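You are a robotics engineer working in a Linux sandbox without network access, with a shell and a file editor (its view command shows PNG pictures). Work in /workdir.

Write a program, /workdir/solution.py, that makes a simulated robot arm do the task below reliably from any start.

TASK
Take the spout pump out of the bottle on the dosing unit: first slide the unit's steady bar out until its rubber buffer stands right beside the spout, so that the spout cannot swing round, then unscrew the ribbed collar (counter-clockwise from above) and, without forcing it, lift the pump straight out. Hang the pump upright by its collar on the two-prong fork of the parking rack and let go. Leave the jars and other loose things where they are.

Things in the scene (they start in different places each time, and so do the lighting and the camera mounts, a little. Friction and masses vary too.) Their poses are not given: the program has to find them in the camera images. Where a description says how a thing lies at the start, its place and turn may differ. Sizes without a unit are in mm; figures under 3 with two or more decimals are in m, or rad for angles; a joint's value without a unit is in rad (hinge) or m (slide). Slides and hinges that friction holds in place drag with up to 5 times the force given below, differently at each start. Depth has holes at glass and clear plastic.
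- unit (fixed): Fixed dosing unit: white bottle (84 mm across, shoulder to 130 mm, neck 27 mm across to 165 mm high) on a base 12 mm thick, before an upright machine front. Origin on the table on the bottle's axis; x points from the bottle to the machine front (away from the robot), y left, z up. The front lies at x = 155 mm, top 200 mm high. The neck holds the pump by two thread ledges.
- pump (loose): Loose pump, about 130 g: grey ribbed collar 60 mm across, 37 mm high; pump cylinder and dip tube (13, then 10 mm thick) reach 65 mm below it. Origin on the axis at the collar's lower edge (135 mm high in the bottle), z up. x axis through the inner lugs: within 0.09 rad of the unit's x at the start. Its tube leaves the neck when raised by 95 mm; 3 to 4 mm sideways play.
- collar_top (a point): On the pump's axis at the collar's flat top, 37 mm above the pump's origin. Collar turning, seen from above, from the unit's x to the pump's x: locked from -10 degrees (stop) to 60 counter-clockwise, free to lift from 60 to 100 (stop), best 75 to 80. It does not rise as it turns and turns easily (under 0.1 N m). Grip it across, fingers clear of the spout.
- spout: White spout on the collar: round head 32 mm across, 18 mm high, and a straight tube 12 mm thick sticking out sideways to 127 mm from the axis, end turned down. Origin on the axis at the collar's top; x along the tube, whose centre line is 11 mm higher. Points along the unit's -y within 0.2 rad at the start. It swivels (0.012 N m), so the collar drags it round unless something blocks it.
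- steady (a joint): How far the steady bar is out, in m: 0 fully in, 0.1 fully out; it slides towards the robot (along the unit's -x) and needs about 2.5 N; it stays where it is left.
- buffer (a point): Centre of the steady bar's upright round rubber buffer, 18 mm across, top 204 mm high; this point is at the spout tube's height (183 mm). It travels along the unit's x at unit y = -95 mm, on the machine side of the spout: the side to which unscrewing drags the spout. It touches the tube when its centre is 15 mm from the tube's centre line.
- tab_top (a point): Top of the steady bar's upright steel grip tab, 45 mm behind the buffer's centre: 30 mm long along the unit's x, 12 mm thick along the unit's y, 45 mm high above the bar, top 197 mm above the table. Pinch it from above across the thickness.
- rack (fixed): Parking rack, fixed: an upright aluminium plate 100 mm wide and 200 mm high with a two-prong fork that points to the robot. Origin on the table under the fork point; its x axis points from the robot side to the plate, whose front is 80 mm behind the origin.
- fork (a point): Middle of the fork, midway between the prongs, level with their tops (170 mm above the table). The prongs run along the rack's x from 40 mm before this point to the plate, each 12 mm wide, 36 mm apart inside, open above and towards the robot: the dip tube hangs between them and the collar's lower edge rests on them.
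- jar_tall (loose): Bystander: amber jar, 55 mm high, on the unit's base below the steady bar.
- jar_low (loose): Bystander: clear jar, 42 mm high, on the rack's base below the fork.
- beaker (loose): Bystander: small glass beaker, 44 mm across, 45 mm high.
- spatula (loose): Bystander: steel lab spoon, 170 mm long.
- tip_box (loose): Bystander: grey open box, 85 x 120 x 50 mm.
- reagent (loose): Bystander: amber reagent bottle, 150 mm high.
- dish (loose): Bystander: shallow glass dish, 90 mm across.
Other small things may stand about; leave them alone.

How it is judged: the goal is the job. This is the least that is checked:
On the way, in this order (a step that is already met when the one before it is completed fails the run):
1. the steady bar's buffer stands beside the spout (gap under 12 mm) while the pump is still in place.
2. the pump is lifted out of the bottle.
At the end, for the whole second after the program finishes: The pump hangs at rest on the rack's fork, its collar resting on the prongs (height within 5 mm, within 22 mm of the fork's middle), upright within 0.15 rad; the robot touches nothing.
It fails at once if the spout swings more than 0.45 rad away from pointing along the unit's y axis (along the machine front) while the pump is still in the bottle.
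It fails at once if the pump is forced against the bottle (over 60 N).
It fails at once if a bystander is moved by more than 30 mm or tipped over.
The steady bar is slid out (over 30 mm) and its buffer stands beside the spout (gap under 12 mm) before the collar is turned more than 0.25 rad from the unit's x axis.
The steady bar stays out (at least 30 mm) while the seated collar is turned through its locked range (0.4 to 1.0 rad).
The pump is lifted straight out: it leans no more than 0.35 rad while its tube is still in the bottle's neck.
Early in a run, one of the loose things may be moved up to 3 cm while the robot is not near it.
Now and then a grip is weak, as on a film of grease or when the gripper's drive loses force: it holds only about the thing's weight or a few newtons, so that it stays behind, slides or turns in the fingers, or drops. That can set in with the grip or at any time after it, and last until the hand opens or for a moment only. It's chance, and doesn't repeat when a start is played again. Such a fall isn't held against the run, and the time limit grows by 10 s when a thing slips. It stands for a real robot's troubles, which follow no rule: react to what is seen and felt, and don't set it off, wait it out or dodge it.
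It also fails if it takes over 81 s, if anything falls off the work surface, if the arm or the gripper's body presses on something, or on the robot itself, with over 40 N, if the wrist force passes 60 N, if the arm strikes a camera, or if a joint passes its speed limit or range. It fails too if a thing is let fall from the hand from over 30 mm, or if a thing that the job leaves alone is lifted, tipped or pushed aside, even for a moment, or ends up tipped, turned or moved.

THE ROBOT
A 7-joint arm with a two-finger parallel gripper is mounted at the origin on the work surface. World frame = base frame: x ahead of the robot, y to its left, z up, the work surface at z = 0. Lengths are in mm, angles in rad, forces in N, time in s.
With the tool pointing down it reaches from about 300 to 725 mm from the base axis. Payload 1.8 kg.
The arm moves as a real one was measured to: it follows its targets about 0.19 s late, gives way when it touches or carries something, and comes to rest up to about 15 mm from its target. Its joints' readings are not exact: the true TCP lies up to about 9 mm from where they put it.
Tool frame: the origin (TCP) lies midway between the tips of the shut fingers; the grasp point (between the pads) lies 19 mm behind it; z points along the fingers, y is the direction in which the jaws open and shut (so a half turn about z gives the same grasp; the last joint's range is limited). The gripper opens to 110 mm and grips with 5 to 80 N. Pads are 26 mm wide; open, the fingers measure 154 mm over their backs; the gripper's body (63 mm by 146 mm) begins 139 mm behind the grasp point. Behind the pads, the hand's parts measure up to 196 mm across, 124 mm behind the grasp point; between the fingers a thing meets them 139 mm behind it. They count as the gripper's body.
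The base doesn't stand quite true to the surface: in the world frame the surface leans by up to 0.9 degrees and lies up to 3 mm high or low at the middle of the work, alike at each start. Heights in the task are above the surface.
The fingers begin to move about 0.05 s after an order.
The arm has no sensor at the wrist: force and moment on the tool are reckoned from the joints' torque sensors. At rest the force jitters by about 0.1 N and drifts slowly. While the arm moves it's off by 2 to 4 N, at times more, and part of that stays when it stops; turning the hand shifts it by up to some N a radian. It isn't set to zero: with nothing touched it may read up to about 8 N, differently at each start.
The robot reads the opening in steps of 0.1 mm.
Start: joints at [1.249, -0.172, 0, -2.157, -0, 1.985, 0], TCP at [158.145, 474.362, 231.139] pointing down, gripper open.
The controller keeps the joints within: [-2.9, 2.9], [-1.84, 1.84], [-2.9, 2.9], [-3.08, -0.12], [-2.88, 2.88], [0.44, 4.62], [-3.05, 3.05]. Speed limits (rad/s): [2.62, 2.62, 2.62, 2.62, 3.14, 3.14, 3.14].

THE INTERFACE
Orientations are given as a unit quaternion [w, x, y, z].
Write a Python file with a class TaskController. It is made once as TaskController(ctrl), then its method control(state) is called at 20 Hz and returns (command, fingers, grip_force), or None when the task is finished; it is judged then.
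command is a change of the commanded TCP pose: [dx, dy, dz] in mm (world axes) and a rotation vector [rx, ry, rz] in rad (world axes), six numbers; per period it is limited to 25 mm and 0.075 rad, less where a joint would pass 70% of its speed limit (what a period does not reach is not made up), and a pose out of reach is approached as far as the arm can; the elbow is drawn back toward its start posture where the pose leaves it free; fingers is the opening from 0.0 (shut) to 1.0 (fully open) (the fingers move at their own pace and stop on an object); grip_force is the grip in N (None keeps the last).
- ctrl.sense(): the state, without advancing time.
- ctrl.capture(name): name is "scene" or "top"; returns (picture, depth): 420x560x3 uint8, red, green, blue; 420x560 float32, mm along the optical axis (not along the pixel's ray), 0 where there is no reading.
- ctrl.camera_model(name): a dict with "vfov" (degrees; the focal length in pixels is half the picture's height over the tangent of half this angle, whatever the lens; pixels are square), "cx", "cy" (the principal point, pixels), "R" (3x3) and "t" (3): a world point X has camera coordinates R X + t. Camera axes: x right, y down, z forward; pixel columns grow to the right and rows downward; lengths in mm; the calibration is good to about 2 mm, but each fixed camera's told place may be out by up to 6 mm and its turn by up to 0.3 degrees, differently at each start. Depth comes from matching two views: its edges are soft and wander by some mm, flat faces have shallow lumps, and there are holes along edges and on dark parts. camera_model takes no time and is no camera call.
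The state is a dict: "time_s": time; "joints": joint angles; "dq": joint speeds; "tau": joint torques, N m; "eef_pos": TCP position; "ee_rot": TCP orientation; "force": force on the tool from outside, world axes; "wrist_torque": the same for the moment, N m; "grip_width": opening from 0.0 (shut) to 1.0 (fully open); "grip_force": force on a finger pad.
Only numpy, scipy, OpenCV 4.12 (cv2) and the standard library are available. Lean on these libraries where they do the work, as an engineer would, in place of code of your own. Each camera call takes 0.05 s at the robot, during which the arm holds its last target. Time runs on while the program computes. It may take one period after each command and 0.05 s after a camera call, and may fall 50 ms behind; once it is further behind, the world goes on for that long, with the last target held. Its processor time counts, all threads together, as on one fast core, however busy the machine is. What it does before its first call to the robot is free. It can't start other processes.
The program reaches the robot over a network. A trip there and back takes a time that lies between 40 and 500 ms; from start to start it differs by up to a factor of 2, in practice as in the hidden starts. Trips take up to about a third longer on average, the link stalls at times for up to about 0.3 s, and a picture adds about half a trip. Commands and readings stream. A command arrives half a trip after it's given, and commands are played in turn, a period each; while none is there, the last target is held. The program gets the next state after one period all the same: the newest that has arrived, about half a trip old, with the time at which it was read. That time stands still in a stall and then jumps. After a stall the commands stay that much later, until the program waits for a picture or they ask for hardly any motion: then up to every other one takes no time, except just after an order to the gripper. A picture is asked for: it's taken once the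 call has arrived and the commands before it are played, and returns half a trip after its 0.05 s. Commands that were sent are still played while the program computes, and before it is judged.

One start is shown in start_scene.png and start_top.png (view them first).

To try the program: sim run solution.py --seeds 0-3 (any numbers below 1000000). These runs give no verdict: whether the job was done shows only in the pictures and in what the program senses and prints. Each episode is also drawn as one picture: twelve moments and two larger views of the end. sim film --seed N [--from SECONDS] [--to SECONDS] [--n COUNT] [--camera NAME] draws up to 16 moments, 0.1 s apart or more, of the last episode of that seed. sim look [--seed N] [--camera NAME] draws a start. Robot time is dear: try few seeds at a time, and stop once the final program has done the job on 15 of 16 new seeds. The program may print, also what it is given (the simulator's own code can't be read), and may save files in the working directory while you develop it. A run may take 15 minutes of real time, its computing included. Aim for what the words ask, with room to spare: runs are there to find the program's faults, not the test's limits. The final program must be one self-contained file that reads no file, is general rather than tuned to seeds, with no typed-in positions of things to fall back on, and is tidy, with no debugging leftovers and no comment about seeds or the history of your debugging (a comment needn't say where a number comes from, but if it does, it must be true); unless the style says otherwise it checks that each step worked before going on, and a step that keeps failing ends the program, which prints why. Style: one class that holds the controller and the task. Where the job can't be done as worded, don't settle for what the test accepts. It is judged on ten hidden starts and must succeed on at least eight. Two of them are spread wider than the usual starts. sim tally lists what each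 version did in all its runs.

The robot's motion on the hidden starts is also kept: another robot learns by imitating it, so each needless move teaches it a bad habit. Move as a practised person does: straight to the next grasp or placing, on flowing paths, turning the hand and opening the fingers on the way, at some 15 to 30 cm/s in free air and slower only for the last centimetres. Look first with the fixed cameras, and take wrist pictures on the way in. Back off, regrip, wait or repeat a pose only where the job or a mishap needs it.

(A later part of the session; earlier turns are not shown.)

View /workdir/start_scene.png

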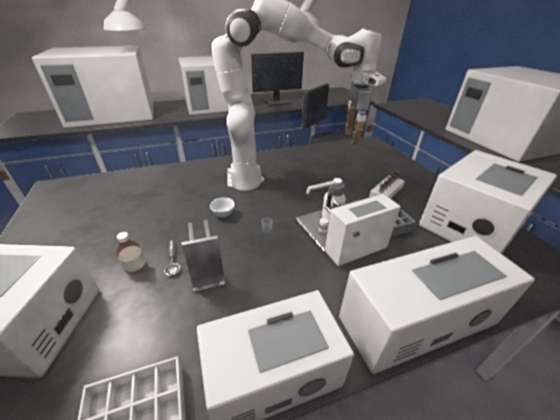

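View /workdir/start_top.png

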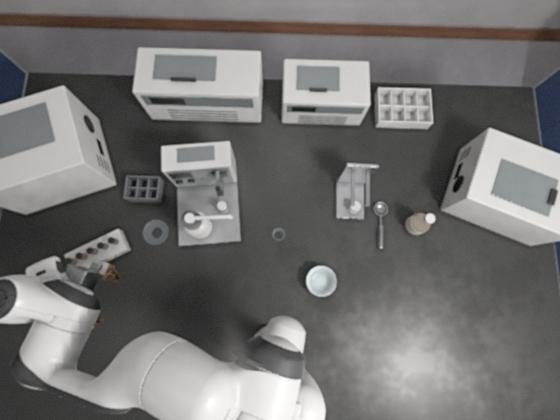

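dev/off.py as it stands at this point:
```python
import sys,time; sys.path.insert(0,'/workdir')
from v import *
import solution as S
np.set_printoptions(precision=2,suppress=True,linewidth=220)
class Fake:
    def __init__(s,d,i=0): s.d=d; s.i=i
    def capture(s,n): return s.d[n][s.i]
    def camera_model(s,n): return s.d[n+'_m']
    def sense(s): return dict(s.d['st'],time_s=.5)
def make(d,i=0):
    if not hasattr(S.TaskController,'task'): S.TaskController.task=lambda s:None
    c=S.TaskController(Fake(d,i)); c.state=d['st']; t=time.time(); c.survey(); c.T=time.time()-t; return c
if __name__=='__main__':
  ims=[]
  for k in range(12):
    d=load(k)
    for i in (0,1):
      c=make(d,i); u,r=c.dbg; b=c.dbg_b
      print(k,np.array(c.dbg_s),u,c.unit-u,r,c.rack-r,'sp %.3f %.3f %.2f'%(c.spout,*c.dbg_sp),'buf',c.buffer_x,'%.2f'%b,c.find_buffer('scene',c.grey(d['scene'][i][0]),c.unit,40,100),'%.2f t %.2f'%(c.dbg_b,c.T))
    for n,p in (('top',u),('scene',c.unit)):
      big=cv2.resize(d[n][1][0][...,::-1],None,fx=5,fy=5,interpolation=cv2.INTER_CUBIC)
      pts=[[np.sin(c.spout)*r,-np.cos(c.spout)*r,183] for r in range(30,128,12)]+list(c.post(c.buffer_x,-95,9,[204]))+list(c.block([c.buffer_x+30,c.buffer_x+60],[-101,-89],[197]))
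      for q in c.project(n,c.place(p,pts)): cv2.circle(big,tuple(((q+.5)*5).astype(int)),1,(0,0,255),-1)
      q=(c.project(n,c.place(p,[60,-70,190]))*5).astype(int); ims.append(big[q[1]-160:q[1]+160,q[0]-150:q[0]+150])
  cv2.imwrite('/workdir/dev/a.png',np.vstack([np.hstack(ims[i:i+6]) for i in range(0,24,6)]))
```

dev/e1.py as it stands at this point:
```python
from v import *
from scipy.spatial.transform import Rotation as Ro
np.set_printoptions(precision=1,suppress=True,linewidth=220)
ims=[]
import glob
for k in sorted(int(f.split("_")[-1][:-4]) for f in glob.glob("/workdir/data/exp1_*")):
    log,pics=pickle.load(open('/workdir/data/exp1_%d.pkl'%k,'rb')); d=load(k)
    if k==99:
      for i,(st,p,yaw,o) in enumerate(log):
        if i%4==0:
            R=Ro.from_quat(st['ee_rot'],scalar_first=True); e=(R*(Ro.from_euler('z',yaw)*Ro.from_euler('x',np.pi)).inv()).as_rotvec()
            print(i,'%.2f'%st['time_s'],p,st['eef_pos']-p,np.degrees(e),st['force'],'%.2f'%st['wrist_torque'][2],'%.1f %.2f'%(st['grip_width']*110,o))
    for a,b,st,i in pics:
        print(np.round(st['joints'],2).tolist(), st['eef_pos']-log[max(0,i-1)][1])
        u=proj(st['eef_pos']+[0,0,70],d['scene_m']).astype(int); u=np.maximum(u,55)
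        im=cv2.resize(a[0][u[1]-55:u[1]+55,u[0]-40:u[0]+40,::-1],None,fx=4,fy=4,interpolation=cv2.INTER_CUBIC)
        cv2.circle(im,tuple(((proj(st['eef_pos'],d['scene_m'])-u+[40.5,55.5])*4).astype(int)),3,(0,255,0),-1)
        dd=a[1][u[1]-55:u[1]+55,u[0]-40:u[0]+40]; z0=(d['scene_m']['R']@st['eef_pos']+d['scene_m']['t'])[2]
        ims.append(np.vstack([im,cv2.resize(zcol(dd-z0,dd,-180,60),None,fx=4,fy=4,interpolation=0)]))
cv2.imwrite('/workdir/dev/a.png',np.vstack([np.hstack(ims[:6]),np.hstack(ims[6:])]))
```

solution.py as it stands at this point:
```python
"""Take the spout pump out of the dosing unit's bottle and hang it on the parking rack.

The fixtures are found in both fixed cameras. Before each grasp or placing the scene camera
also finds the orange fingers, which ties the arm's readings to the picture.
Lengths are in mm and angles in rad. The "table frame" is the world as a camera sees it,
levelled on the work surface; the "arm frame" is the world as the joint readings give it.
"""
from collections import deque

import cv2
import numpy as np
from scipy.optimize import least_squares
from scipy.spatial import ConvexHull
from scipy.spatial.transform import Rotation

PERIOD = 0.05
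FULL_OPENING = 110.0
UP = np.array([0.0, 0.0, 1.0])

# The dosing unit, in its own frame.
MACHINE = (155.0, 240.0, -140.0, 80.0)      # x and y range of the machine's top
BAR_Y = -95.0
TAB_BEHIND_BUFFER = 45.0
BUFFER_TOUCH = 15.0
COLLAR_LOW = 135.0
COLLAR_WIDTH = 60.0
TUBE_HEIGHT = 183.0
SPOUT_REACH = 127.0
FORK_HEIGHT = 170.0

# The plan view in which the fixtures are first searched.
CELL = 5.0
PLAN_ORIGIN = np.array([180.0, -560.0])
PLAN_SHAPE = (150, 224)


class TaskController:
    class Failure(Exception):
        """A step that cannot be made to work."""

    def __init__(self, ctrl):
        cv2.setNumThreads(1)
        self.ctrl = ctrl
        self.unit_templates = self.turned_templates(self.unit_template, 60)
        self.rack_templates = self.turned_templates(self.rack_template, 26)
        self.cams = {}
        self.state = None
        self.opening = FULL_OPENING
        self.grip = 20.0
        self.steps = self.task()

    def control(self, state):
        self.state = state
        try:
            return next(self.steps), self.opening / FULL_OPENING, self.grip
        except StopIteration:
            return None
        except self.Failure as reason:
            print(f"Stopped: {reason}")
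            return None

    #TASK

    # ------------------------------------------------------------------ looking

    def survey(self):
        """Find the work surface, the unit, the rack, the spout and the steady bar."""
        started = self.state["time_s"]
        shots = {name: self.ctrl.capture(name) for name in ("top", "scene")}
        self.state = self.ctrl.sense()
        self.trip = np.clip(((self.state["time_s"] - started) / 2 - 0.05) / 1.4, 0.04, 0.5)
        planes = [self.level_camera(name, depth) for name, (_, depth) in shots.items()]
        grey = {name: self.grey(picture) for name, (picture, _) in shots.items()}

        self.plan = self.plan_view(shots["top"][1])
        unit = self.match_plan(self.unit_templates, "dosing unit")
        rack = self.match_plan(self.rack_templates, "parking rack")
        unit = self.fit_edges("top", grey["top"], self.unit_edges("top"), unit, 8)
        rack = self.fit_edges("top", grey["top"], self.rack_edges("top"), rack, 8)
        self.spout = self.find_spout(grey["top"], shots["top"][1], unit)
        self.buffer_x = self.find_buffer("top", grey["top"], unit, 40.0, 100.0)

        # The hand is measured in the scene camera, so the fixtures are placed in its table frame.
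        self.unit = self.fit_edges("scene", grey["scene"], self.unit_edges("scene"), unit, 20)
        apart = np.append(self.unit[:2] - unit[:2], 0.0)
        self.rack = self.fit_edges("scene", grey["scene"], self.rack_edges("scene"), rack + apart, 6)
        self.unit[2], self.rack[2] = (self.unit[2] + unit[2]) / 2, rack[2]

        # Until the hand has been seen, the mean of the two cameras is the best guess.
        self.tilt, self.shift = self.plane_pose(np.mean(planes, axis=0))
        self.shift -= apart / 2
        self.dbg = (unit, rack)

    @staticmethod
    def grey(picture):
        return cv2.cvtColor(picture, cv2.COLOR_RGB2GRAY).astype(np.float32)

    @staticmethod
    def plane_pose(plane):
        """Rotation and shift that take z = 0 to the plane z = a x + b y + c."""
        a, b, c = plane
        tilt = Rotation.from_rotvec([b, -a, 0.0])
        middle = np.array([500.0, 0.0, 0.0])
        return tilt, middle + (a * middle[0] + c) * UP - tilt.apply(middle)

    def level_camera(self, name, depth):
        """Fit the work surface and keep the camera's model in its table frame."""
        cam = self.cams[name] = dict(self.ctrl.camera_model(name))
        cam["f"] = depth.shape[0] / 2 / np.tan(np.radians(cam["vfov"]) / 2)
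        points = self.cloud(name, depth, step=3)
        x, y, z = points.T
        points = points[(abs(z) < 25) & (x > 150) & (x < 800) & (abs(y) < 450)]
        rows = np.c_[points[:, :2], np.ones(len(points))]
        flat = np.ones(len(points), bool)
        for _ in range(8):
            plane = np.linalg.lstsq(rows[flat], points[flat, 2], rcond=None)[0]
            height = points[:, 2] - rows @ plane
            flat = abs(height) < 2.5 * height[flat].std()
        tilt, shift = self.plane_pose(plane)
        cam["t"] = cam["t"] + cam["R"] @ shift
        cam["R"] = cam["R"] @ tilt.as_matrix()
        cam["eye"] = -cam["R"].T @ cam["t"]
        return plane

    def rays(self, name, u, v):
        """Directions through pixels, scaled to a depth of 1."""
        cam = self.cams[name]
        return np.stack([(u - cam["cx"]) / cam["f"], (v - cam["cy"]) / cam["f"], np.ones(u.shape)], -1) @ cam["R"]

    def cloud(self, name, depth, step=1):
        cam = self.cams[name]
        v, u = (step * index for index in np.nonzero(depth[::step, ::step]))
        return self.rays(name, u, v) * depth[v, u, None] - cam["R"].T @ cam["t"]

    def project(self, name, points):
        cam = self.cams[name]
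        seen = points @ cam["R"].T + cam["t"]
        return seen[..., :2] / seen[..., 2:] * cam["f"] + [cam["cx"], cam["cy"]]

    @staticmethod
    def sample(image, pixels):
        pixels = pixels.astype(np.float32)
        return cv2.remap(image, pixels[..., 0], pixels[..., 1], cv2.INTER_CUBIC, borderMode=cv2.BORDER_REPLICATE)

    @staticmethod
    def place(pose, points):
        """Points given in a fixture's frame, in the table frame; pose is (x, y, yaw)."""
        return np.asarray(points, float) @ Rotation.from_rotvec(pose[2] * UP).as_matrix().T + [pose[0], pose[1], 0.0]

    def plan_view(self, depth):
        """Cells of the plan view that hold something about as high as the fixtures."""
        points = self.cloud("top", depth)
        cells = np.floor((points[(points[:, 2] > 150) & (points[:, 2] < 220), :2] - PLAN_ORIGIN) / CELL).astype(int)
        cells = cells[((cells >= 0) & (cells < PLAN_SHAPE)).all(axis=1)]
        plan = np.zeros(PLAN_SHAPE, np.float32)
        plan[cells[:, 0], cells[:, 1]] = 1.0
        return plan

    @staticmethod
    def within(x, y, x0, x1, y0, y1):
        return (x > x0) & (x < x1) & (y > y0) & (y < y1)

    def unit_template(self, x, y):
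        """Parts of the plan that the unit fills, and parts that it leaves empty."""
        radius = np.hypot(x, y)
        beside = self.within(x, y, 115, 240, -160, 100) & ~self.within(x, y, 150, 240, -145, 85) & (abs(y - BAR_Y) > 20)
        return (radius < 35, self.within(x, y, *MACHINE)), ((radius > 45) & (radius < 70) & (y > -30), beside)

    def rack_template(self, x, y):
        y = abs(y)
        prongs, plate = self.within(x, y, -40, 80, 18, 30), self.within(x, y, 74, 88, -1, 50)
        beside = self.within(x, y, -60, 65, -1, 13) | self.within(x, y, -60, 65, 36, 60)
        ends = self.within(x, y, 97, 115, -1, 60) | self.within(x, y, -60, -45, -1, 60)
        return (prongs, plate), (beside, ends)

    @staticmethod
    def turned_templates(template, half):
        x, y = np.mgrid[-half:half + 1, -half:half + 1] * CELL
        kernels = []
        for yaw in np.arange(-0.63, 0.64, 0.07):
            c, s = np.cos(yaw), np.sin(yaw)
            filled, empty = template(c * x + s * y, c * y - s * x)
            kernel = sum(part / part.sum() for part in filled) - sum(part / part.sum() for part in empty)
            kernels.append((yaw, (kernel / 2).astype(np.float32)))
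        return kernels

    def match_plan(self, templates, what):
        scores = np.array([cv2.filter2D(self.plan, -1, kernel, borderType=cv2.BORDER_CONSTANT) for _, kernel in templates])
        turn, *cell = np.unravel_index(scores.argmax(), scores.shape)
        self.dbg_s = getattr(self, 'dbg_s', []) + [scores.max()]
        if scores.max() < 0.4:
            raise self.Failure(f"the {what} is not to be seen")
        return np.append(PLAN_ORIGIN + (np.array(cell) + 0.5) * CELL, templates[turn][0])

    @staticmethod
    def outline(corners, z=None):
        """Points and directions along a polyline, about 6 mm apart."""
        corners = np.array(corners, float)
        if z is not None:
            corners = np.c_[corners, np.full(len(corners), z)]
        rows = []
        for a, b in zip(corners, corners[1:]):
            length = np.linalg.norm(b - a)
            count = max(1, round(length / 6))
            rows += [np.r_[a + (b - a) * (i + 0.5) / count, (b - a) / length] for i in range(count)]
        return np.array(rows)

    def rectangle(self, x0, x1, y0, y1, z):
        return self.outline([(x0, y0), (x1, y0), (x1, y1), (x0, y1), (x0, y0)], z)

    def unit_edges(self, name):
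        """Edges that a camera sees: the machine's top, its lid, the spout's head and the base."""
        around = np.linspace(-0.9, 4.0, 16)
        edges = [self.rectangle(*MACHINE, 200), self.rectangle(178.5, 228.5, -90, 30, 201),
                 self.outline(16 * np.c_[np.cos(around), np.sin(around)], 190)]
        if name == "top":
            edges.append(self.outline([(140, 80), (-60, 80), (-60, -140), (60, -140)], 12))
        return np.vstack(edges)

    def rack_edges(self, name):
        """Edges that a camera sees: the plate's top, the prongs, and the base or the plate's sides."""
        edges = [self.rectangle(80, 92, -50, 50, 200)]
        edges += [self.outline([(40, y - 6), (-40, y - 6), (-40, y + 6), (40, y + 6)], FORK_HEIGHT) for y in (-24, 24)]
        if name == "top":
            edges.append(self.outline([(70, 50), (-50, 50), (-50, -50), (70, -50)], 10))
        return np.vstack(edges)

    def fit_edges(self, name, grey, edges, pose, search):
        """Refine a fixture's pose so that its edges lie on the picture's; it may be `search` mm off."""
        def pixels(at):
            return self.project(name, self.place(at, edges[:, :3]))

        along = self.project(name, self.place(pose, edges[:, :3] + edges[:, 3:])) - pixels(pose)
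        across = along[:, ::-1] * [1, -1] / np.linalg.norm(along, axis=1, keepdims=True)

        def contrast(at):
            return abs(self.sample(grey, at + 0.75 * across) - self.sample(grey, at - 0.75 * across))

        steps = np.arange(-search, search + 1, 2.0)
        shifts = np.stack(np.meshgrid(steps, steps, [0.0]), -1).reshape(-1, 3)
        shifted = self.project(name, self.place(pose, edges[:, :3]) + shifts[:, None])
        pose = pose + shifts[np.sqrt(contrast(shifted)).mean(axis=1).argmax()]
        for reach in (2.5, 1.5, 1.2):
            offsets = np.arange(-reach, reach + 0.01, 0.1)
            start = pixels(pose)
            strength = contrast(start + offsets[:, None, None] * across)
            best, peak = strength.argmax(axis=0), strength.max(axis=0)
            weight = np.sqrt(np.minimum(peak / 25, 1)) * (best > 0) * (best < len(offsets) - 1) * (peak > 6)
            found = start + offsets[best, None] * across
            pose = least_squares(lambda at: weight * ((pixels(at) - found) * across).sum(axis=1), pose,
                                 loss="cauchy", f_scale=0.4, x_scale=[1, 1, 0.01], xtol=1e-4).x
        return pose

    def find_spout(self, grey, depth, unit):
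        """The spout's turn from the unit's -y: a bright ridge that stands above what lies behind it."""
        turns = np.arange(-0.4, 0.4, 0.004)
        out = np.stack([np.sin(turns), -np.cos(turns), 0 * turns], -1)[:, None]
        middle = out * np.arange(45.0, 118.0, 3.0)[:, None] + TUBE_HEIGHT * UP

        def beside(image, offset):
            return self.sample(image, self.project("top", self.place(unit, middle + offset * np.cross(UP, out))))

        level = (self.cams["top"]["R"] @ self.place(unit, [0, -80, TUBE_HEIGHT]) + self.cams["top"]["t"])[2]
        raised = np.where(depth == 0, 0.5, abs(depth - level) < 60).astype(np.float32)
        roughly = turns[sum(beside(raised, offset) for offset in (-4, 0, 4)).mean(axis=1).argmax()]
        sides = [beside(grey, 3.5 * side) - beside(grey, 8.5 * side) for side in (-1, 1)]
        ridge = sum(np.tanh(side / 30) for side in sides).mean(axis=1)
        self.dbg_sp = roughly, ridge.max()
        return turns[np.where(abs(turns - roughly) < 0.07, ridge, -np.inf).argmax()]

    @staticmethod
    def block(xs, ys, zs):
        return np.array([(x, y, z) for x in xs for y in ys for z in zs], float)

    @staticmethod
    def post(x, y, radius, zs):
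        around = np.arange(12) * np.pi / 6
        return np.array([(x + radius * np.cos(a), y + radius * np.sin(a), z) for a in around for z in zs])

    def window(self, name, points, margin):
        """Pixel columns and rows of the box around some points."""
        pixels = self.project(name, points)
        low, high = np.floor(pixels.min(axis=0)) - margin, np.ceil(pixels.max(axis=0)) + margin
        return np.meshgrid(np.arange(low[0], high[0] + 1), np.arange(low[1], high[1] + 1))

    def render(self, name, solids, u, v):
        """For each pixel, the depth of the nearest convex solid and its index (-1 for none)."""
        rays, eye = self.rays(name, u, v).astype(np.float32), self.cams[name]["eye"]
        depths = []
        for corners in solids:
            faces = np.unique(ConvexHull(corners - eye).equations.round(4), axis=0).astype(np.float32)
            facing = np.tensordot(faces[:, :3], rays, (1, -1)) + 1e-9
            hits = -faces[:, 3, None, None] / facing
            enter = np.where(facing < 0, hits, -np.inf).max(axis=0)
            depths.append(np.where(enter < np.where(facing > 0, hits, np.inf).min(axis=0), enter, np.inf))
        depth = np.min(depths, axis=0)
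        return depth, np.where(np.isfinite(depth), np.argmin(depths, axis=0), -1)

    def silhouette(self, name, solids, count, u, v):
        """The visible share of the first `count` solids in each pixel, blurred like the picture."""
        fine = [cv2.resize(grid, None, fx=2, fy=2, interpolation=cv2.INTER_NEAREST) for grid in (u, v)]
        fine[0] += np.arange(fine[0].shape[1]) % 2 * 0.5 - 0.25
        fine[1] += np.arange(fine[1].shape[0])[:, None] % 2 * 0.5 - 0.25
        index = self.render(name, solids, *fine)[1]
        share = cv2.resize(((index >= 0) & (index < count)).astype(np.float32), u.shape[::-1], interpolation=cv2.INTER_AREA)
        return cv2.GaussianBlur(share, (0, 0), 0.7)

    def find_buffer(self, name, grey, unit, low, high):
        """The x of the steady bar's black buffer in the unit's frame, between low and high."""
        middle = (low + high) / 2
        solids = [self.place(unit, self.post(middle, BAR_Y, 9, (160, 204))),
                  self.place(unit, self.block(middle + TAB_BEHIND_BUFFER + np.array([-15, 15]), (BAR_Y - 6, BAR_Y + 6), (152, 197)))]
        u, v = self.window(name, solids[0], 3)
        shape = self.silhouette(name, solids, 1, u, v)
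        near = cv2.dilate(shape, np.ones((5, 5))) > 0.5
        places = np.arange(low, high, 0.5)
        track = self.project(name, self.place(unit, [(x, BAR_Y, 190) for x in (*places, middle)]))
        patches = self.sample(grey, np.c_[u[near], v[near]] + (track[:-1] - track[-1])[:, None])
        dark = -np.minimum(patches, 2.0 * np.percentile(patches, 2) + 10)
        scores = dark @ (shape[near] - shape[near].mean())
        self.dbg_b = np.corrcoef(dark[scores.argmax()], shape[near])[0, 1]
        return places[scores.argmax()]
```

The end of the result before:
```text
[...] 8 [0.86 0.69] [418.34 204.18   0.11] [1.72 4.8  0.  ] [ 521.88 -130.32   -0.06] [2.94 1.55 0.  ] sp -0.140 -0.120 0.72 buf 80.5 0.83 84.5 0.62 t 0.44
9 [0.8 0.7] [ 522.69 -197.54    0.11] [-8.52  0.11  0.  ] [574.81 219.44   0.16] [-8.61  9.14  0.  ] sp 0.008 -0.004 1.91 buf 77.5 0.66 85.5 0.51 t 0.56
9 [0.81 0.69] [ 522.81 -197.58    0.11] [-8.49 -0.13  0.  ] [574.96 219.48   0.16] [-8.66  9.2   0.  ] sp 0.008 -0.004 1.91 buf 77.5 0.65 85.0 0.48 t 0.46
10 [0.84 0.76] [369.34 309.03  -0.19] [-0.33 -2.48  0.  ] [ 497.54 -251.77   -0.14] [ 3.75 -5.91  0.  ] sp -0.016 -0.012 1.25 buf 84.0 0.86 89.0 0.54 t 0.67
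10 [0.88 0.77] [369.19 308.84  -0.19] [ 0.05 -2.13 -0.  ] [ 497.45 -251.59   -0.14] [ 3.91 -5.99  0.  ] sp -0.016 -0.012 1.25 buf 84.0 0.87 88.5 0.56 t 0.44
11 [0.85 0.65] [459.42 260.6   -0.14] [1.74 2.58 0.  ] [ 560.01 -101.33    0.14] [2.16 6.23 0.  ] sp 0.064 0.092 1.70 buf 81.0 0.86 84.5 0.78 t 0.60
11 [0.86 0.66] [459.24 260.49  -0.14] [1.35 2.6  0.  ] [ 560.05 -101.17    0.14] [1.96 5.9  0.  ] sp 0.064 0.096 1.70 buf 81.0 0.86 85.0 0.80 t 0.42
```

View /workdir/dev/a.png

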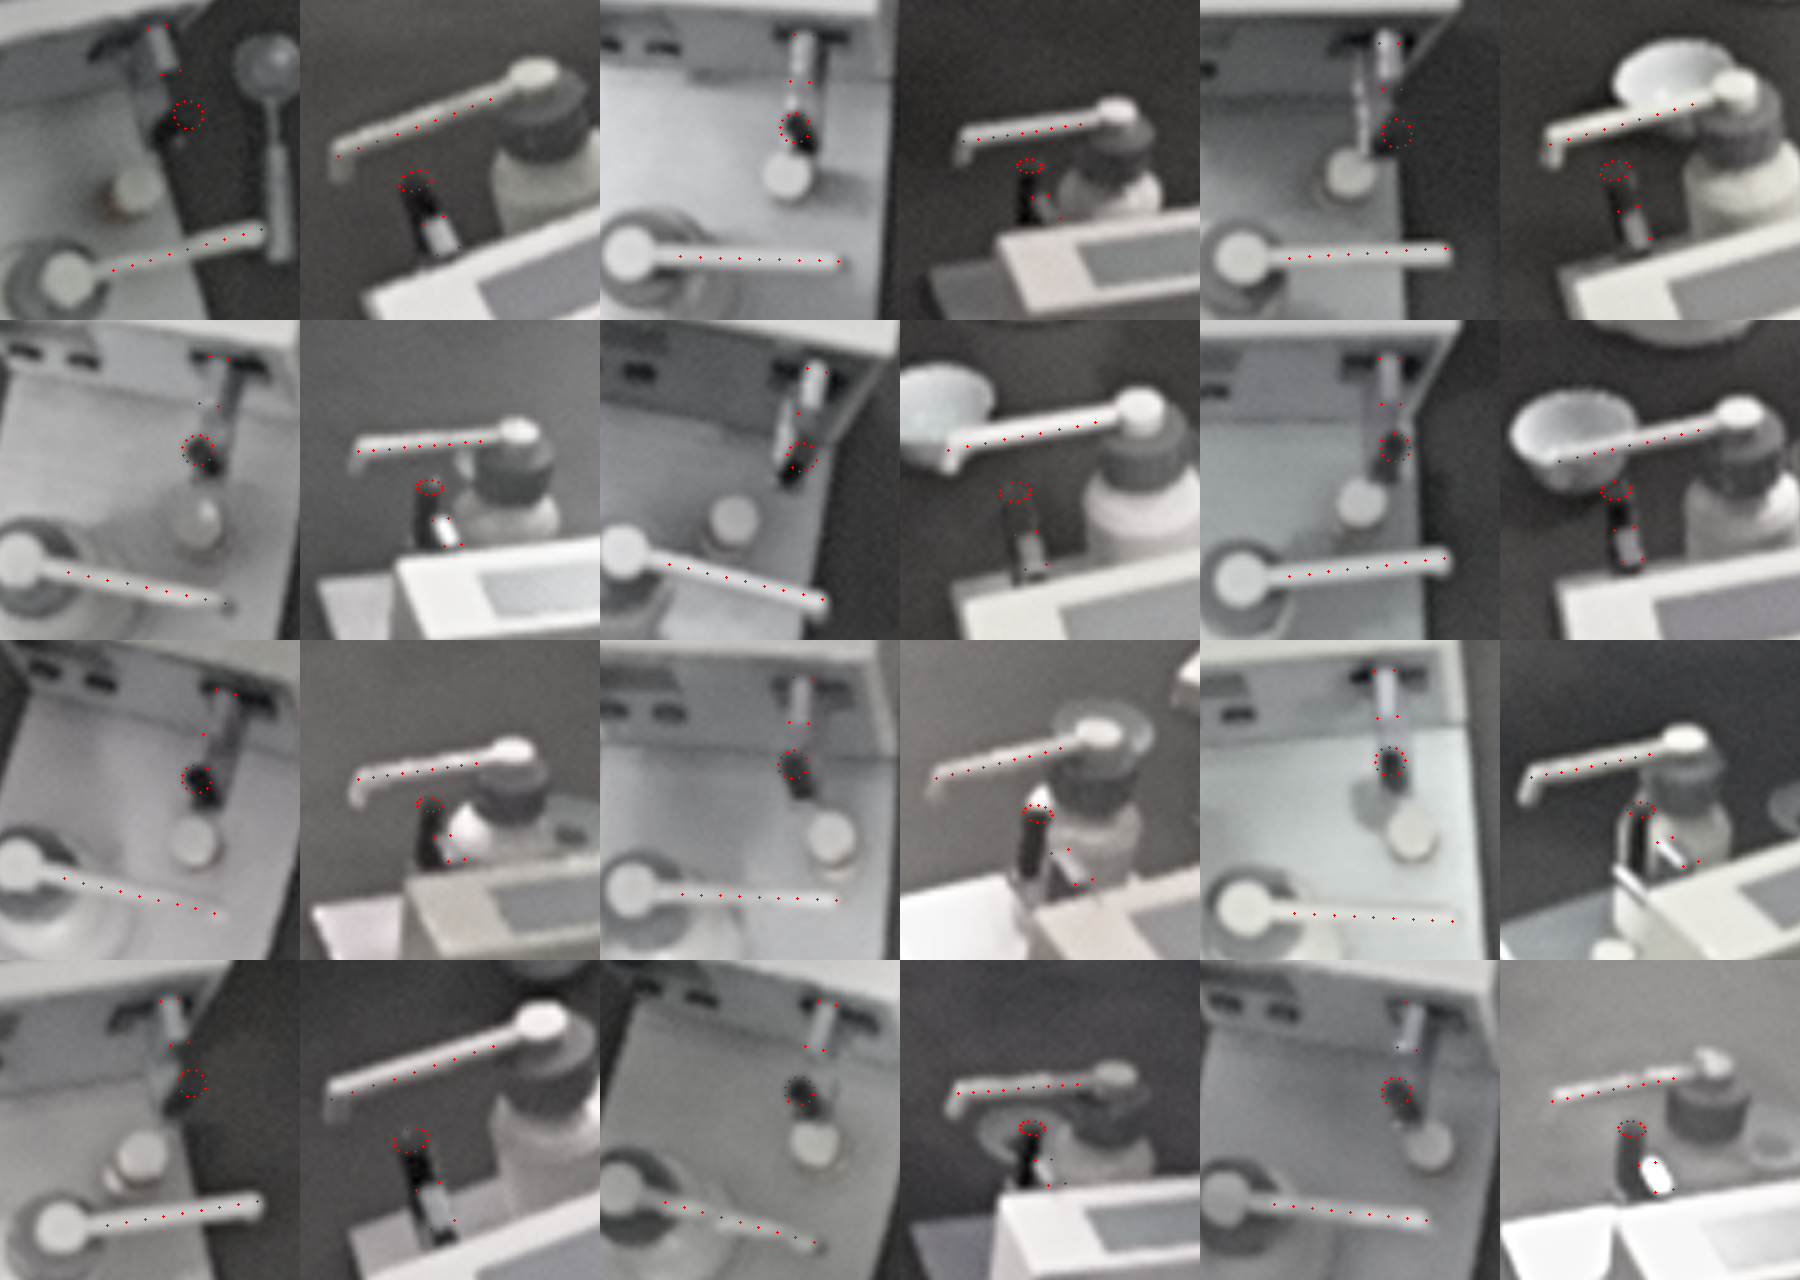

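```bash
cd /workdir; cat > dev/o2.py <<'E'
from off import *
rows=[[],[],[],[]]
for k in range(12):
    d=load(k); c=make(d); u,r=c.dbg
    for j,(n,p) in enumerate((('top',u),('scene',c.unit))):
        g=np.mean([c.grey(x[0]) for x in d[n]],0)
        X,Y=np.meshgrid(np.arange(165,40,-.33),np.arange(-70,-120,-.33),indexing='ij')
        uv=c.project(n,c.place(p,np.stack([X,Y,X*0+197],-1)))
        im=c.sample(g,uv); im=np.clip((np.log(np.maximum(im,8))-np.log(15))/(np.log(240/15))*255,0,255).astype(np.uint8); im=cv2.cvtColor(im,cv2.COLOR_GRAY2BGR)
        dep=d[n][0][1]; W=cloud(dep,c.cams[n]); q=uv.round().astype(int); zc=zcol(W[q[...,1],q[...,0],2],dep[q[...,1],q[...,0]],130,215)
        for x in range(45,165,10):
          for I in (im,zc):
            cv2.line(I,(0,int((165-x)/.33)),(22 if x in(115,145,85) else 8,int((165-x)/.33)),(0,0,255))
            if x in (115,145):
              for y in (-89,-101): cv2.circle(I,(int((-70-y)/.33),int((165-x)/.33)),2,(0,0,255),-1)
        rows[2*j].append(im); rows[2*j+1].append(zc)
cv2.imwrite('/workdir/dev/a.png',np.vstack([np.hstack(r) for r in rows]))
E
python3 dev/o2.py
```

View /workdir/dev/a.png

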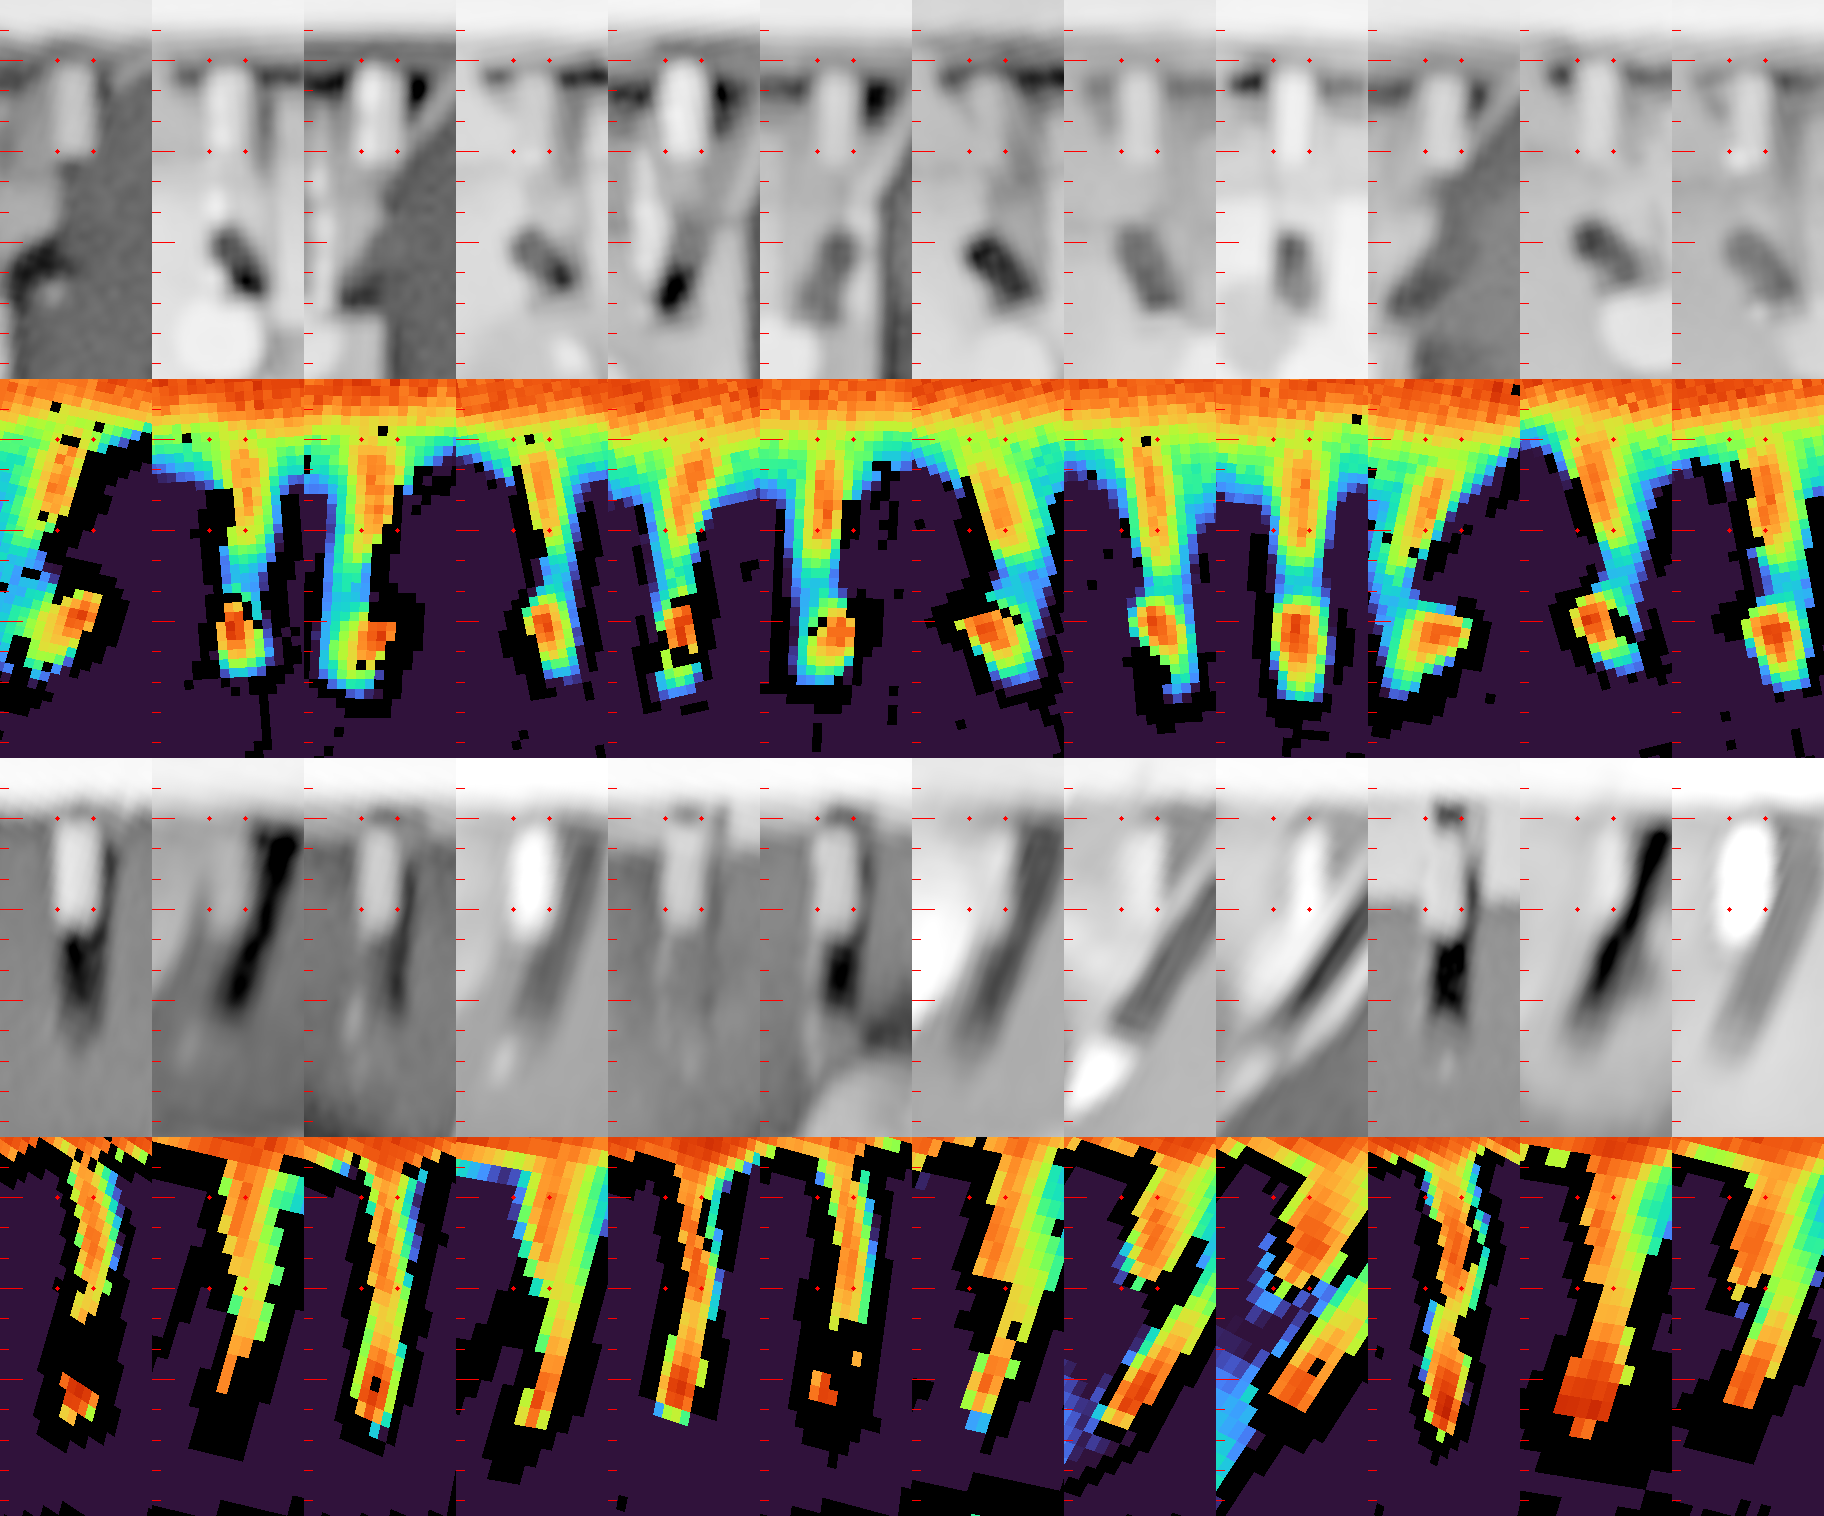

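```bash
cd /workdir; python3 - <<'E'
s=open('solution.py').read()
s=s[:s.index("    def find_buffer(")]
s+='''    def find_tab(self, name, grey, unit, low, high):
        """The x of the grip tab in the unit's frame, between low and high: its top is a bright oblong."""
        places = np.arange(low, high, 0.5)
        light = np.log(grey + 20)

        def brightness(xs, ys, zs=(TAB_TOP,)):
            points = self.block(xs, BAR_Y + np.array(ys), zs) + places[:, None, None] * [1, 0, 0]
            return self.sample(light, self.project(name, self.place(unit, points.reshape(-1, 3)).reshape(points.shape))).mean(axis=1)

        top = brightness(np.arange(-12, 13, 3), (-2, 0, 2))
        sides = brightness(np.arange(-12, 13, 3), (-10, 10))
        ends = brightness((-12, -10, 10, 12), (-2, 0, 2)) - brightness((-21, -19, 19, 21), (-2, 0, 2))
        score = top - sides + ends
        self.dbg_b = score.max()
        self.dbg_curve = places, top - sides, ends
        return places[score.argmax()]

    def hand_solids(self, width):
        """In the tool frame: the four orange parts of the fingers, then the grey brackets and the body."""
        wedge = [(0, 0), (3, 0), (34, -85), (37, -120), (0, -120)]
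        orange, grey = [], []
        for side in (-1, 1):
            orange.append(np.array([(x, side * (width / 2 + y), z) for x in (-12, 12) for y, z in wedge], float))
            orange.append(self.block((-12, 12), side * (width / 2 + np.array([0, 11])), (-120, -132)))
            grey.append(self.block((-15, 15), side * (width / 2 + np.array([11, 43])), (-120, -142)))
        return orange + grey + [self.block((-28, 28), (-73, 73), (-158, -228))]

    def find_hand(self, picture, depth):
        """Correct the arm frame by where the scene camera sees the fingers."""
        cam = self.cams["scene"]
        turn = self.tilt.inv() * self.hand_turn
        solids = [turn.apply(corners) + self.hand_at for corners in self.hand_solids(self.width)]
        middle = np.vstack(solids[:4]).mean(axis=0)
        distance = (cam["R"] @ middle + cam["t"])[2]
        orange = np.clip(picture[..., 0].astype(np.float32) - picture[..., 2], 0, 40)

        # The orange outline gives the direction in which the fingers lie ...
        u, v = self.window("scene", np.vstack(solids[:4]), 4)
        shape = self.silhouette("scene", solids, 4, u, v)
        reach = 14
        wider = np.stack(self.window("scene", np.vstack(solids[:4]), 4 + reach), -1)
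        scores = cv2.matchTemplate(self.sample(orange, wider), shape, cv2.TM_CCOEFF_NORMED)
        scores = cv2.resize(scores, None, fx=8, fy=8, interpolation=cv2.INTER_CUBIC)
        _, score, _, peak = cv2.minMaxLoc(scores)
        error = np.append((np.array(peak) + 0.5) / 8 - 0.5 - reach, 0.0) @ cam["R"] * distance / cam["f"]

        # ... and their depth gives the distance.
        u, v = self.window("scene", np.vstack(solids[:4]) + error, 2)
        expected, _ = self.render("scene", [corners + error for corners in solids[:-1]], u, v)
        inner = cv2.erode(np.isfinite(expected).astype(np.uint8), np.ones((5, 5)), borderValue=0) > 0
        farther = (self.sample_depth(depth, u, v) - expected)[inner]
        farther = farther[abs(farther) < 35]
        if score < 0.6 or len(farther) < 40:
            return False
        error += (middle + error - cam["eye"]) / distance * np.median(farther)
        self.shift = self.shift - self.tilt.apply(error)
        self.dbg_h = error, score, len(farther)
        return True

    @staticmethod
    def sample_depth(depth, u, v):
        return cv2.remap(depth, u.astype(np.float32), v.astype(np.float32), cv2.INTER_NEAREST)
'''
s=s.replace('''self.buffer_x = self.find_buffer("top", grey["top"], unit, 40.0, 100.0)''','''self.tab_x = self.find_tab("top", grey["top"], unit, 90.0, 136.0)''')
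s=s.replace('''        self.rack = self.fit_edges("scene", grey["scene"], self.rack_edges("scene"), rack + apart, 6)
        self.unit[2], self.rack[2] = (self.unit[2] + unit[2]) / 2, rack[2]
''','''        self.unit[2] = (self.unit[2] + unit[2]) / 2
        self.rack = rack + apart
        seen = self.fit_edges("scene", grey["scene"], self.rack_edges("scene"), self.rack, 4)
        across = np.array([-np.sin(rack[2]), np.cos(rack[2]), 0.0])
        self.rack += across * (across @ (seen - self.rack)) / 2
''')
s=s.replace("BUFFER_TOUCH = 15.0","TAB_TOP = 197.0\nBUFFER_TOUCH = 15.0")
s=s.replace('''        turn, *cell = np''','''        x, y = np.indices(PLAN_SHAPE) * CELL + PLAN_ORIGIN[:, None, None]
        scores[:, np.hypot(x, y) > ARM_REACH] = 0.0
        turn, *cell = np''')
s=s.replace("FULL_OPENING = 110.0","FULL_OPENING = 110.0\nARM_REACH = 760.0")
s=s.replace('''        prongs, plate = self.within(x, y, -40, 80, 18, 30), self.within(x, y, 74, 88, -1, 50)
''','''        outer, inner = self.within(x, y, -40, 20, 18, 30), self.within(x, y, 20, 75, 18, 30)
        plate = self.within(x, y, 74, 88, -1, 50)
''').replace("return (prongs, plate), (beside, ends)","return (outer, inner, plate), (beside, ends)")
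s=s.replace('''            kernel = sum(part / part.sum() for part in filled) - sum(part / part.sum() for part in empty)
            kernels.append((yaw, (kernel / 2).astype(np.float32)))''','''            filled, empty = (np.mean([part / part.sum() for part in parts], axis=0) for parts in (filled, empty))
            kernels.append((yaw, (filled - empty).astype(np.float32)))''')
s=s.replace('''    #TASK
''','''    #TASK

    # ------------------------------------------------------------------ moving

    @property
    def width(self):
        return self.state["grip_width"] * FULL_OPENING

    @property
    def hand_turn(self):
        return Rotation.from_quat(self.state["ee_rot"], scalar_first=True)

    @property
    def hand_at(self):
        """The fingertips' middle in the table frame."""
        return self.tilt.inv().apply(self.state["eef_pos"] - self.shift)

    @property
    def aim_at(self):
        """Where the fingertips are meant to be, in the table frame."""
        return self.tilt.inv().apply(self.aim - self.shift)

    def yaw_of(self, turn):
        """The heading of the tool's x axis, counted on from the last one meant."""
        x, y, _ = (self.tilt.inv() * turn).apply([1.0, 0.0, 0.0])
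        return self.yaw + (np.arctan2(y, x) - self.yaw + np.pi) % (2 * np.pi) - np.pi

    def start_servo(self):
        self.aim, self.aim_turn = self.state["eef_pos"].copy(), self.hand_turn
        self.sent, self.sent_turn = self.aim.copy(), self.aim_turn
        self.yaw = 0.0
        self.yaw = self.yaw_of(self.aim_turn)
        self.trim = np.zeros(6)
        self.free = np.eye(6)
        self.forget_commands()

    def forget_commands(self):
        """Start the model of the arm's lag afresh, with the arm at rest on its last target."""
        count = round((self.trip + 0.11) / PERIOD)
        self.in_flight = deque([(self.sent.copy(), self.sent_turn)] * count)
        self.model, self.model_turn = self.sent.copy(), self.sent_turn
        self.read_at = self.state["time_s"]

    def step(self):
        """One period: follow the aim, trimmed by what friction and loads keep the arm from it.

        The trim is the difference between a model of the lagging arm and its readings. It is not
        learnt along a fast motion, where timing errors swamp it, nor where a held thing guides the hand.
        """
        target, target_turn = self.in_flight.popleft()
        advance = LAG_RATE * np.r_[target - self.model, (target_turn * self.model_turn.inv()).as_rotvec()]
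        self.model = self.model + advance[:3]
        self.model_turn = Rotation.from_rotvec(advance[3:]) * self.model_turn
        if self.state["time_s"] > self.read_at:
            self.read_at = self.state["time_s"]
            change = np.r_[self.model - self.state["eef_pos"], (self.model_turn * self.hand_turn.inv()).as_rotvec()] - self.trim
            for part, slow in ((slice(0, 3), 2.0), (slice(3, 6), 0.01)):
                motion = advance[part]
                change[part] -= motion * (motion @ change[part]) / (motion @ motion + slow ** 2)
            self.trim = np.clip(self.trim + TRIM_RATE * self.free @ change, -TRIM_LIMIT, TRIM_LIMIT)
        wanted, wanted_turn = self.aim + self.trim[:3], Rotation.from_rotvec(self.trim[3:]) * self.aim_turn
        command = np.r_[wanted - self.sent, (wanted_turn * self.sent_turn.inv()).as_rotvec()]
        command /= max(1.0, np.linalg.norm(command[:3]) / 22, np.linalg.norm(command[3:]) / 0.072)
        self.sent = self.sent + command[:3]
        self.sent_turn = Rotation.from_rotvec(command[3:]) * self.sent_turn
        self.in_flight.append((self.sent, self.sent_turn))
        yield command

    def move(self, *legs, until=None):
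        """Run legs (target, yaw, speed) as one flowing path; True if `until` ended it.

        Each leg speeds up and slows down smoothly and begins while the one before is slowing down.
        A yaw of None keeps the hand's turn.
        """
        at, turn, yaw, end, ramp = self.aim_at, self.tilt.inv() * self.aim_turn, self.yaw, 0.0, 0.0
        plan = []
        for target, new_yaw, speed in legs:
            spin = np.zeros(3)
            if new_yaw is not None:
                upright = Rotation.from_euler("xz", [np.pi, yaw])
                spin, yaw = (upright * turn.inv()).as_rotvec() + (new_yaw - yaw) * UP, new_yaw
                turn = Rotation.from_euler("xz", [np.pi, yaw])
            span = max(np.linalg.norm(target - at) / speed, np.linalg.norm(spin) / min(TURN_SPEED, speed / 60), 0.2)
            overlap, ramp = ramp, min(span, 0.15 + speed / 800)
            start = end - min(overlap, ramp)
            end = start + span + ramp
            plan.append((start, span, ramp, self.tilt.apply(target - at), self.tilt.apply(spin)))
            at = target
        origin, origin_turn = self.aim, self.aim_turn
        for time in np.arange(PERIOD, end + PERIOD, PERIOD):
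            self.aim, self.aim_turn = origin, origin_turn
            for start, span, ramp, way, spin in plan:
                done = (self.ramped(time - start, ramp) - self.ramped(time - start - span, ramp)) / span
                self.aim, self.aim_turn = self.aim + done * way, Rotation.from_rotvec(done * spin) * self.aim_turn
            self.yaw = self.yaw_of(self.aim_turn)
            yield from self.step()
            if until and until():
                return True
        return False

    @staticmethod
    def ramped(time, ramp):
        """The way covered by a speed that rises smoothly from 0 to 1 within `ramp` seconds."""
        share = np.clip(time / ramp, 0.0, 1.0)
        return ramp * (share - np.sin(np.pi * share) / np.pi) / 2 + max(time - ramp, 0.0)

    def wait(self, done, seconds):
        """Hold the aim until done() or for so many seconds; returns done()."""
        for _ in range(round(seconds / PERIOD)):
            if done():
                return True
            yield from self.step()
        return done()

    def arrive(self, tolerance, seconds=1.5):
        """Wait until the hand is at its aim, in the directions in which it is free."""
        return (yield from self.wait(
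            lambda: np.linalg.norm(self.free[:3, :3] @ (self.aim - self.state["eef_pos"])) < tolerance, seconds))

    def look(self):
        """A scene picture, taken once the arm has all but stopped."""
        yield from self.wait(lambda: np.linalg.norm(self.in_flight[-1][0] - self.in_flight[-4][0]) < 2.5, 0.6)
        shot = self.ctrl.capture("scene")
        self.state = self.ctrl.sense()
        self.forget_commands()
        return shot

    def set_fingers(self, opening, grip=None):
        """Open or shut the fingers and wait until they have stopped."""
        self.opening, self.grip = opening, grip or self.grip
        readings = {}

        def stopped():
            readings[self.state["time_s"]] = self.width
            widths = list(readings.values())
            return len(widths) > 2 and np.ptp(widths[-3:]) < 0.7 and abs(widths[-1] - widths[0]) > 2

        yield from self.wait(lambda: stopped() or abs(self.width - opening) < 3, 1.5)
''')
s=s.replace('''# The dosing unit, in''','''TURN_SPEED = 1.1
LAG_RATE = 0.36         # share of the way to its target that the arm covers in a period
TRIM_RATE = 0.3
TRIM_LIMIT = np.array([25.0, 25.0, 25.0, 0.06, 0.06, 0.06])

# The dosing unit, in''')
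open('solution.py','w').write(s)
E
cat > dev/o3.py <<'E'
from off import *
from scipy.spatial.transform import Rotation as Ro
for k in range(12):
    d=load(k)
    for i in (0,1):
      c=make(d,i); u,r=c.dbg; b=c.dbg_b
      print(k,np.array(c.dbg_s),(c.unit-u)[:2],r,(c.rack-r)[:2],'tab',c.tab_x,'%.2f'%b,c.find_tab('scene',c.grey(d['scene'][i][0]),c.unit,60,136),'%.2f t %.2f'%(c.dbg_b,c.T))
for k in (0,3):
    log,pics=pickle.load(open('/workdir/data/exp1_%d.pkl'%k,'rb')); c=make(load(k)); s0=c.shift.copy()
    for a,b,st,i in pics:
        c.state=st; c.shift=s0; t=time.time(); print(c.find_hand(*a),c.dbg_h,'%.3f'%(time.time()-t))
    # lag model
    yc=np.array([l[2] for l in log]); ym=np.array([2*np.arctan2(l[0]['ee_rot'][2],l[0]['ee_rot'][1]) for l in log]); ym=(ym-yc+np.pi)%(2*np.pi)-np.pi+yc
    best=[]
    for D in range(2,9):
      for a in np.arange(.15,1,.03):
        m=yc.copy()
        for i in range(D,len(m)): m[i]=m[i-1]+a*(yc[i-D]-m[i-1])
        best.append((np.std((m-ym)[368:400]),D,a))
    print(sorted(best)[:3],[log[p[3]][0]['time_s']-log[p[3]-1][0]['time_s'] for p in pics[1:-1]],[log[p[3]+1][0]['time_s']-log[p[3]-1][0]['time_s']-.1 for p in pics[1:-1]])
E
OMP_NUM_THREADS=1 OPENBLAS_NUM_THREADS=1 python3 dev/o3.py
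```

```text
0 [0.88 0.64] [  5.75 -10.01] [559.88 315.2   -0.04] [ 5.87 -7.  ] tab 128.5 1.26 125.5 1.85 t 1.12
0 [0.85 0.72] [  5.49 -10.26] [559.73 315.13  -0.03] [ 5.6  -7.08] tab 128.5 1.25 125.5 1.88 t 0.82
1 [0.86 0.58] [-9.95  4.94] [497.26  90.79   0.03] [-10.05   8.56] tab 127.5 0.95 122.0 0.85 t 1.44
1 [0.85 0.57] [-9.98  5.57] [497.39  90.86   0.03] [-10.03   7.24] tab 127.5 0.95 122.0 0.83 t 0.47
2 [0.87 0.63] [2.52 2.67] [379.07 229.51  -0.13] [2.52 2.64] tab 127.5 1.48 124.5 1.52 t 1.41
2 [0.88 0.69] [2.5  2.95] [379.21 229.64  -0.14] [2.46 2.67] tab 127.5 1.47 124.5 1.49 t 0.50
3 [0.9 0.6] [-7.14  1.23] [443.14 -53.44   0.09] [-7.07  0.56] tab 124.0 0.56 123.5 1.43 t 0.81
3 [0.85 0.59] [-7.44  1.32] [528.5  127.14  -0.03] [-7.52 -0.93] tab 125.0 0.57 123.5 1.43 t 0.48
4 [0.88 0.67] [-5.8   4.93] [514.33 106.78   0.13] [-5.94  5.97] tab 129.0 1.59 125.5 1.24 t 0.85
4 [0.86 0.69] [-6.01  5.13] [514.58 106.82   0.13] [-6.13  6.01] tab 128.5 1.63 125.5 1.25 t 0.47
5 [0.86 0.65] [ 0.43 -2.32] [438.57 265.94  -0.18] [ 0.63 -1.26] tab 126.0 1.02 124.0 1.47 t 0.39
5 [0.86 0.67] [ 0.3  -2.33] [438.32 265.88  -0.18] [ 0.51 -1.21] tab 126.0 1.02 124.0 1.48 t 0.44
6 [0.86 0.62] [0.3  0.14] [ 557.51 -231.19   -0.13] [ 0.16 -0.88] tab 124.5 0.63 122.5 0.83 t 0.55
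6 [0.84 0.6 ] [0.19 0.3 ] [ 557.54 -231.16   -0.13] [ 0.04 -0.84] tab 124.5 0.62 122.0 0.83 t 0.48
7 [0.87 0.68] [6.41 0.68] [ 427.63 -223.45   -0.06] [ 6.35 -0.33] tab 126.0 0.76 125.5 0.73 t 0.57
7 [0.87 0.69] [6.3  0.74] [ 427.45 -223.41   -0.06] [ 6.23 -0.38] tab 125.5 0.75 125.0 0.72 t 0.52
8 [0.85 0.67] [1.52 4.79] [ 521.72 -130.43   -0.06] [1.43 3.29] tab 126.5 0.88 104.5 0.90 t 0.48
8 [0.86 0.66] [1.72 4.8 ] [ 521.88 -130.32   -0.06] [1.63 3.22] tab 127.0 0.90 104.5 0.91 t 0.43
9 [0.8  0.66] [-8.52  0.11] [574.81 219.44   0.16] [-8.71  1.29] tab 124.5 1.22 123.0 1.51 t 0.46
9 [0.81 0.65] [-8.49 -0.13] [574.96 219.48   0.16] [-8.7   1.21] tab 124.0 1.22 123.0 1.45 t 0.50
10 [0.84 0.69] [-0.33 -2.48] [ 497.54 -251.77   -0.14] [-0.53 -3.87] tab 128.5 0.79 121.0 0.87 t 0.50
10 [0.88 0.72] [ 0.05 -2.13] [ 497.45 -251.59   -0.14] [-0.18 -3.75] tab 128.0 0.78 119.5 0.89 t 0.48
11 [0.85 0.6 ] [1.74 2.58] [ 560.1  -101.37    0.14] [1.48 4.34] tab 124.5 0.89 124.0 1.16 t 0.46
11 [0.86 0.63] [1.35 2.6 ] [ 560.05 -101.17    0.14] [1.13 4.18] tab 124.5 0.90 124.5 1.16 t 0.38
True (array([-8.49,  4.35, -1.27]), 0.9118880033493042, 149) 0.055
True (array([-3.65,  8.69, -9.63]), 0.9317494630813599, 753) 0.018
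True (array([-3.38,  8.69, -9.41]), 0.9385764598846436, 903) 0.014
True (array([-3.53, 10.07, -2.45]), 0.948868989944458, 554) 0.013
True (array([-3.16, 11.41, -6.27]), 0.9232333302497864, 551) 0.014
True (array([-8.32,  6.99, -7.11]), 0.924370527267456, 425) 0.013
[(np.float64(0.005105202870390642), 5, np.float64(0.3)), (np.float64(0.005414528580266425), 6, np.float64(0.42000000000000004)), (np.float64(0.005509625302071369), 6, np.float64(0.39))] [0.05000000000000071, 0.05000000000000071, 0.05000000000000071, 0.05829999999999913] [0.45830000000000004, 0.4667000000000009, 0.4667000000000009, 0.4833000000000013]
True (array([-2.81,  0.57,  1.44]), 0.9244713187217712, 141) 0.013
True (array([-3.  ,  2.75, -0.56]), 0.9358763098716736, 428) 0.013
True (array([-2.77,  2.03,  1.01]), 0.9425276517868042, 488) 0.011
True (array([-1.91, -1.16,  3.35]), 0.9644015431404114, 307) 0.013
True (array([-2.64,  2.76,  0.49]), 0.9529473781585693, 354) 0.015
True (array([-0.26,  4.84,  2.98]), 0.9580814838409424, 430) 0.016
[(np.float64(0.0065009780879765385), 6, np.float64(0.27)), (np.float64(0.0071424027920082124), 7, np.float64(0.36)), (np.float64(0.007579741000713655), 7, np.float64(0.32999999999999996))] [0.04999999999999982, 0.05000000000000071, 0.05829999999999913, 0.05000000000000071] [0.65, 0.6916999999999988, 0.65, 0.7834000000000018]
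```

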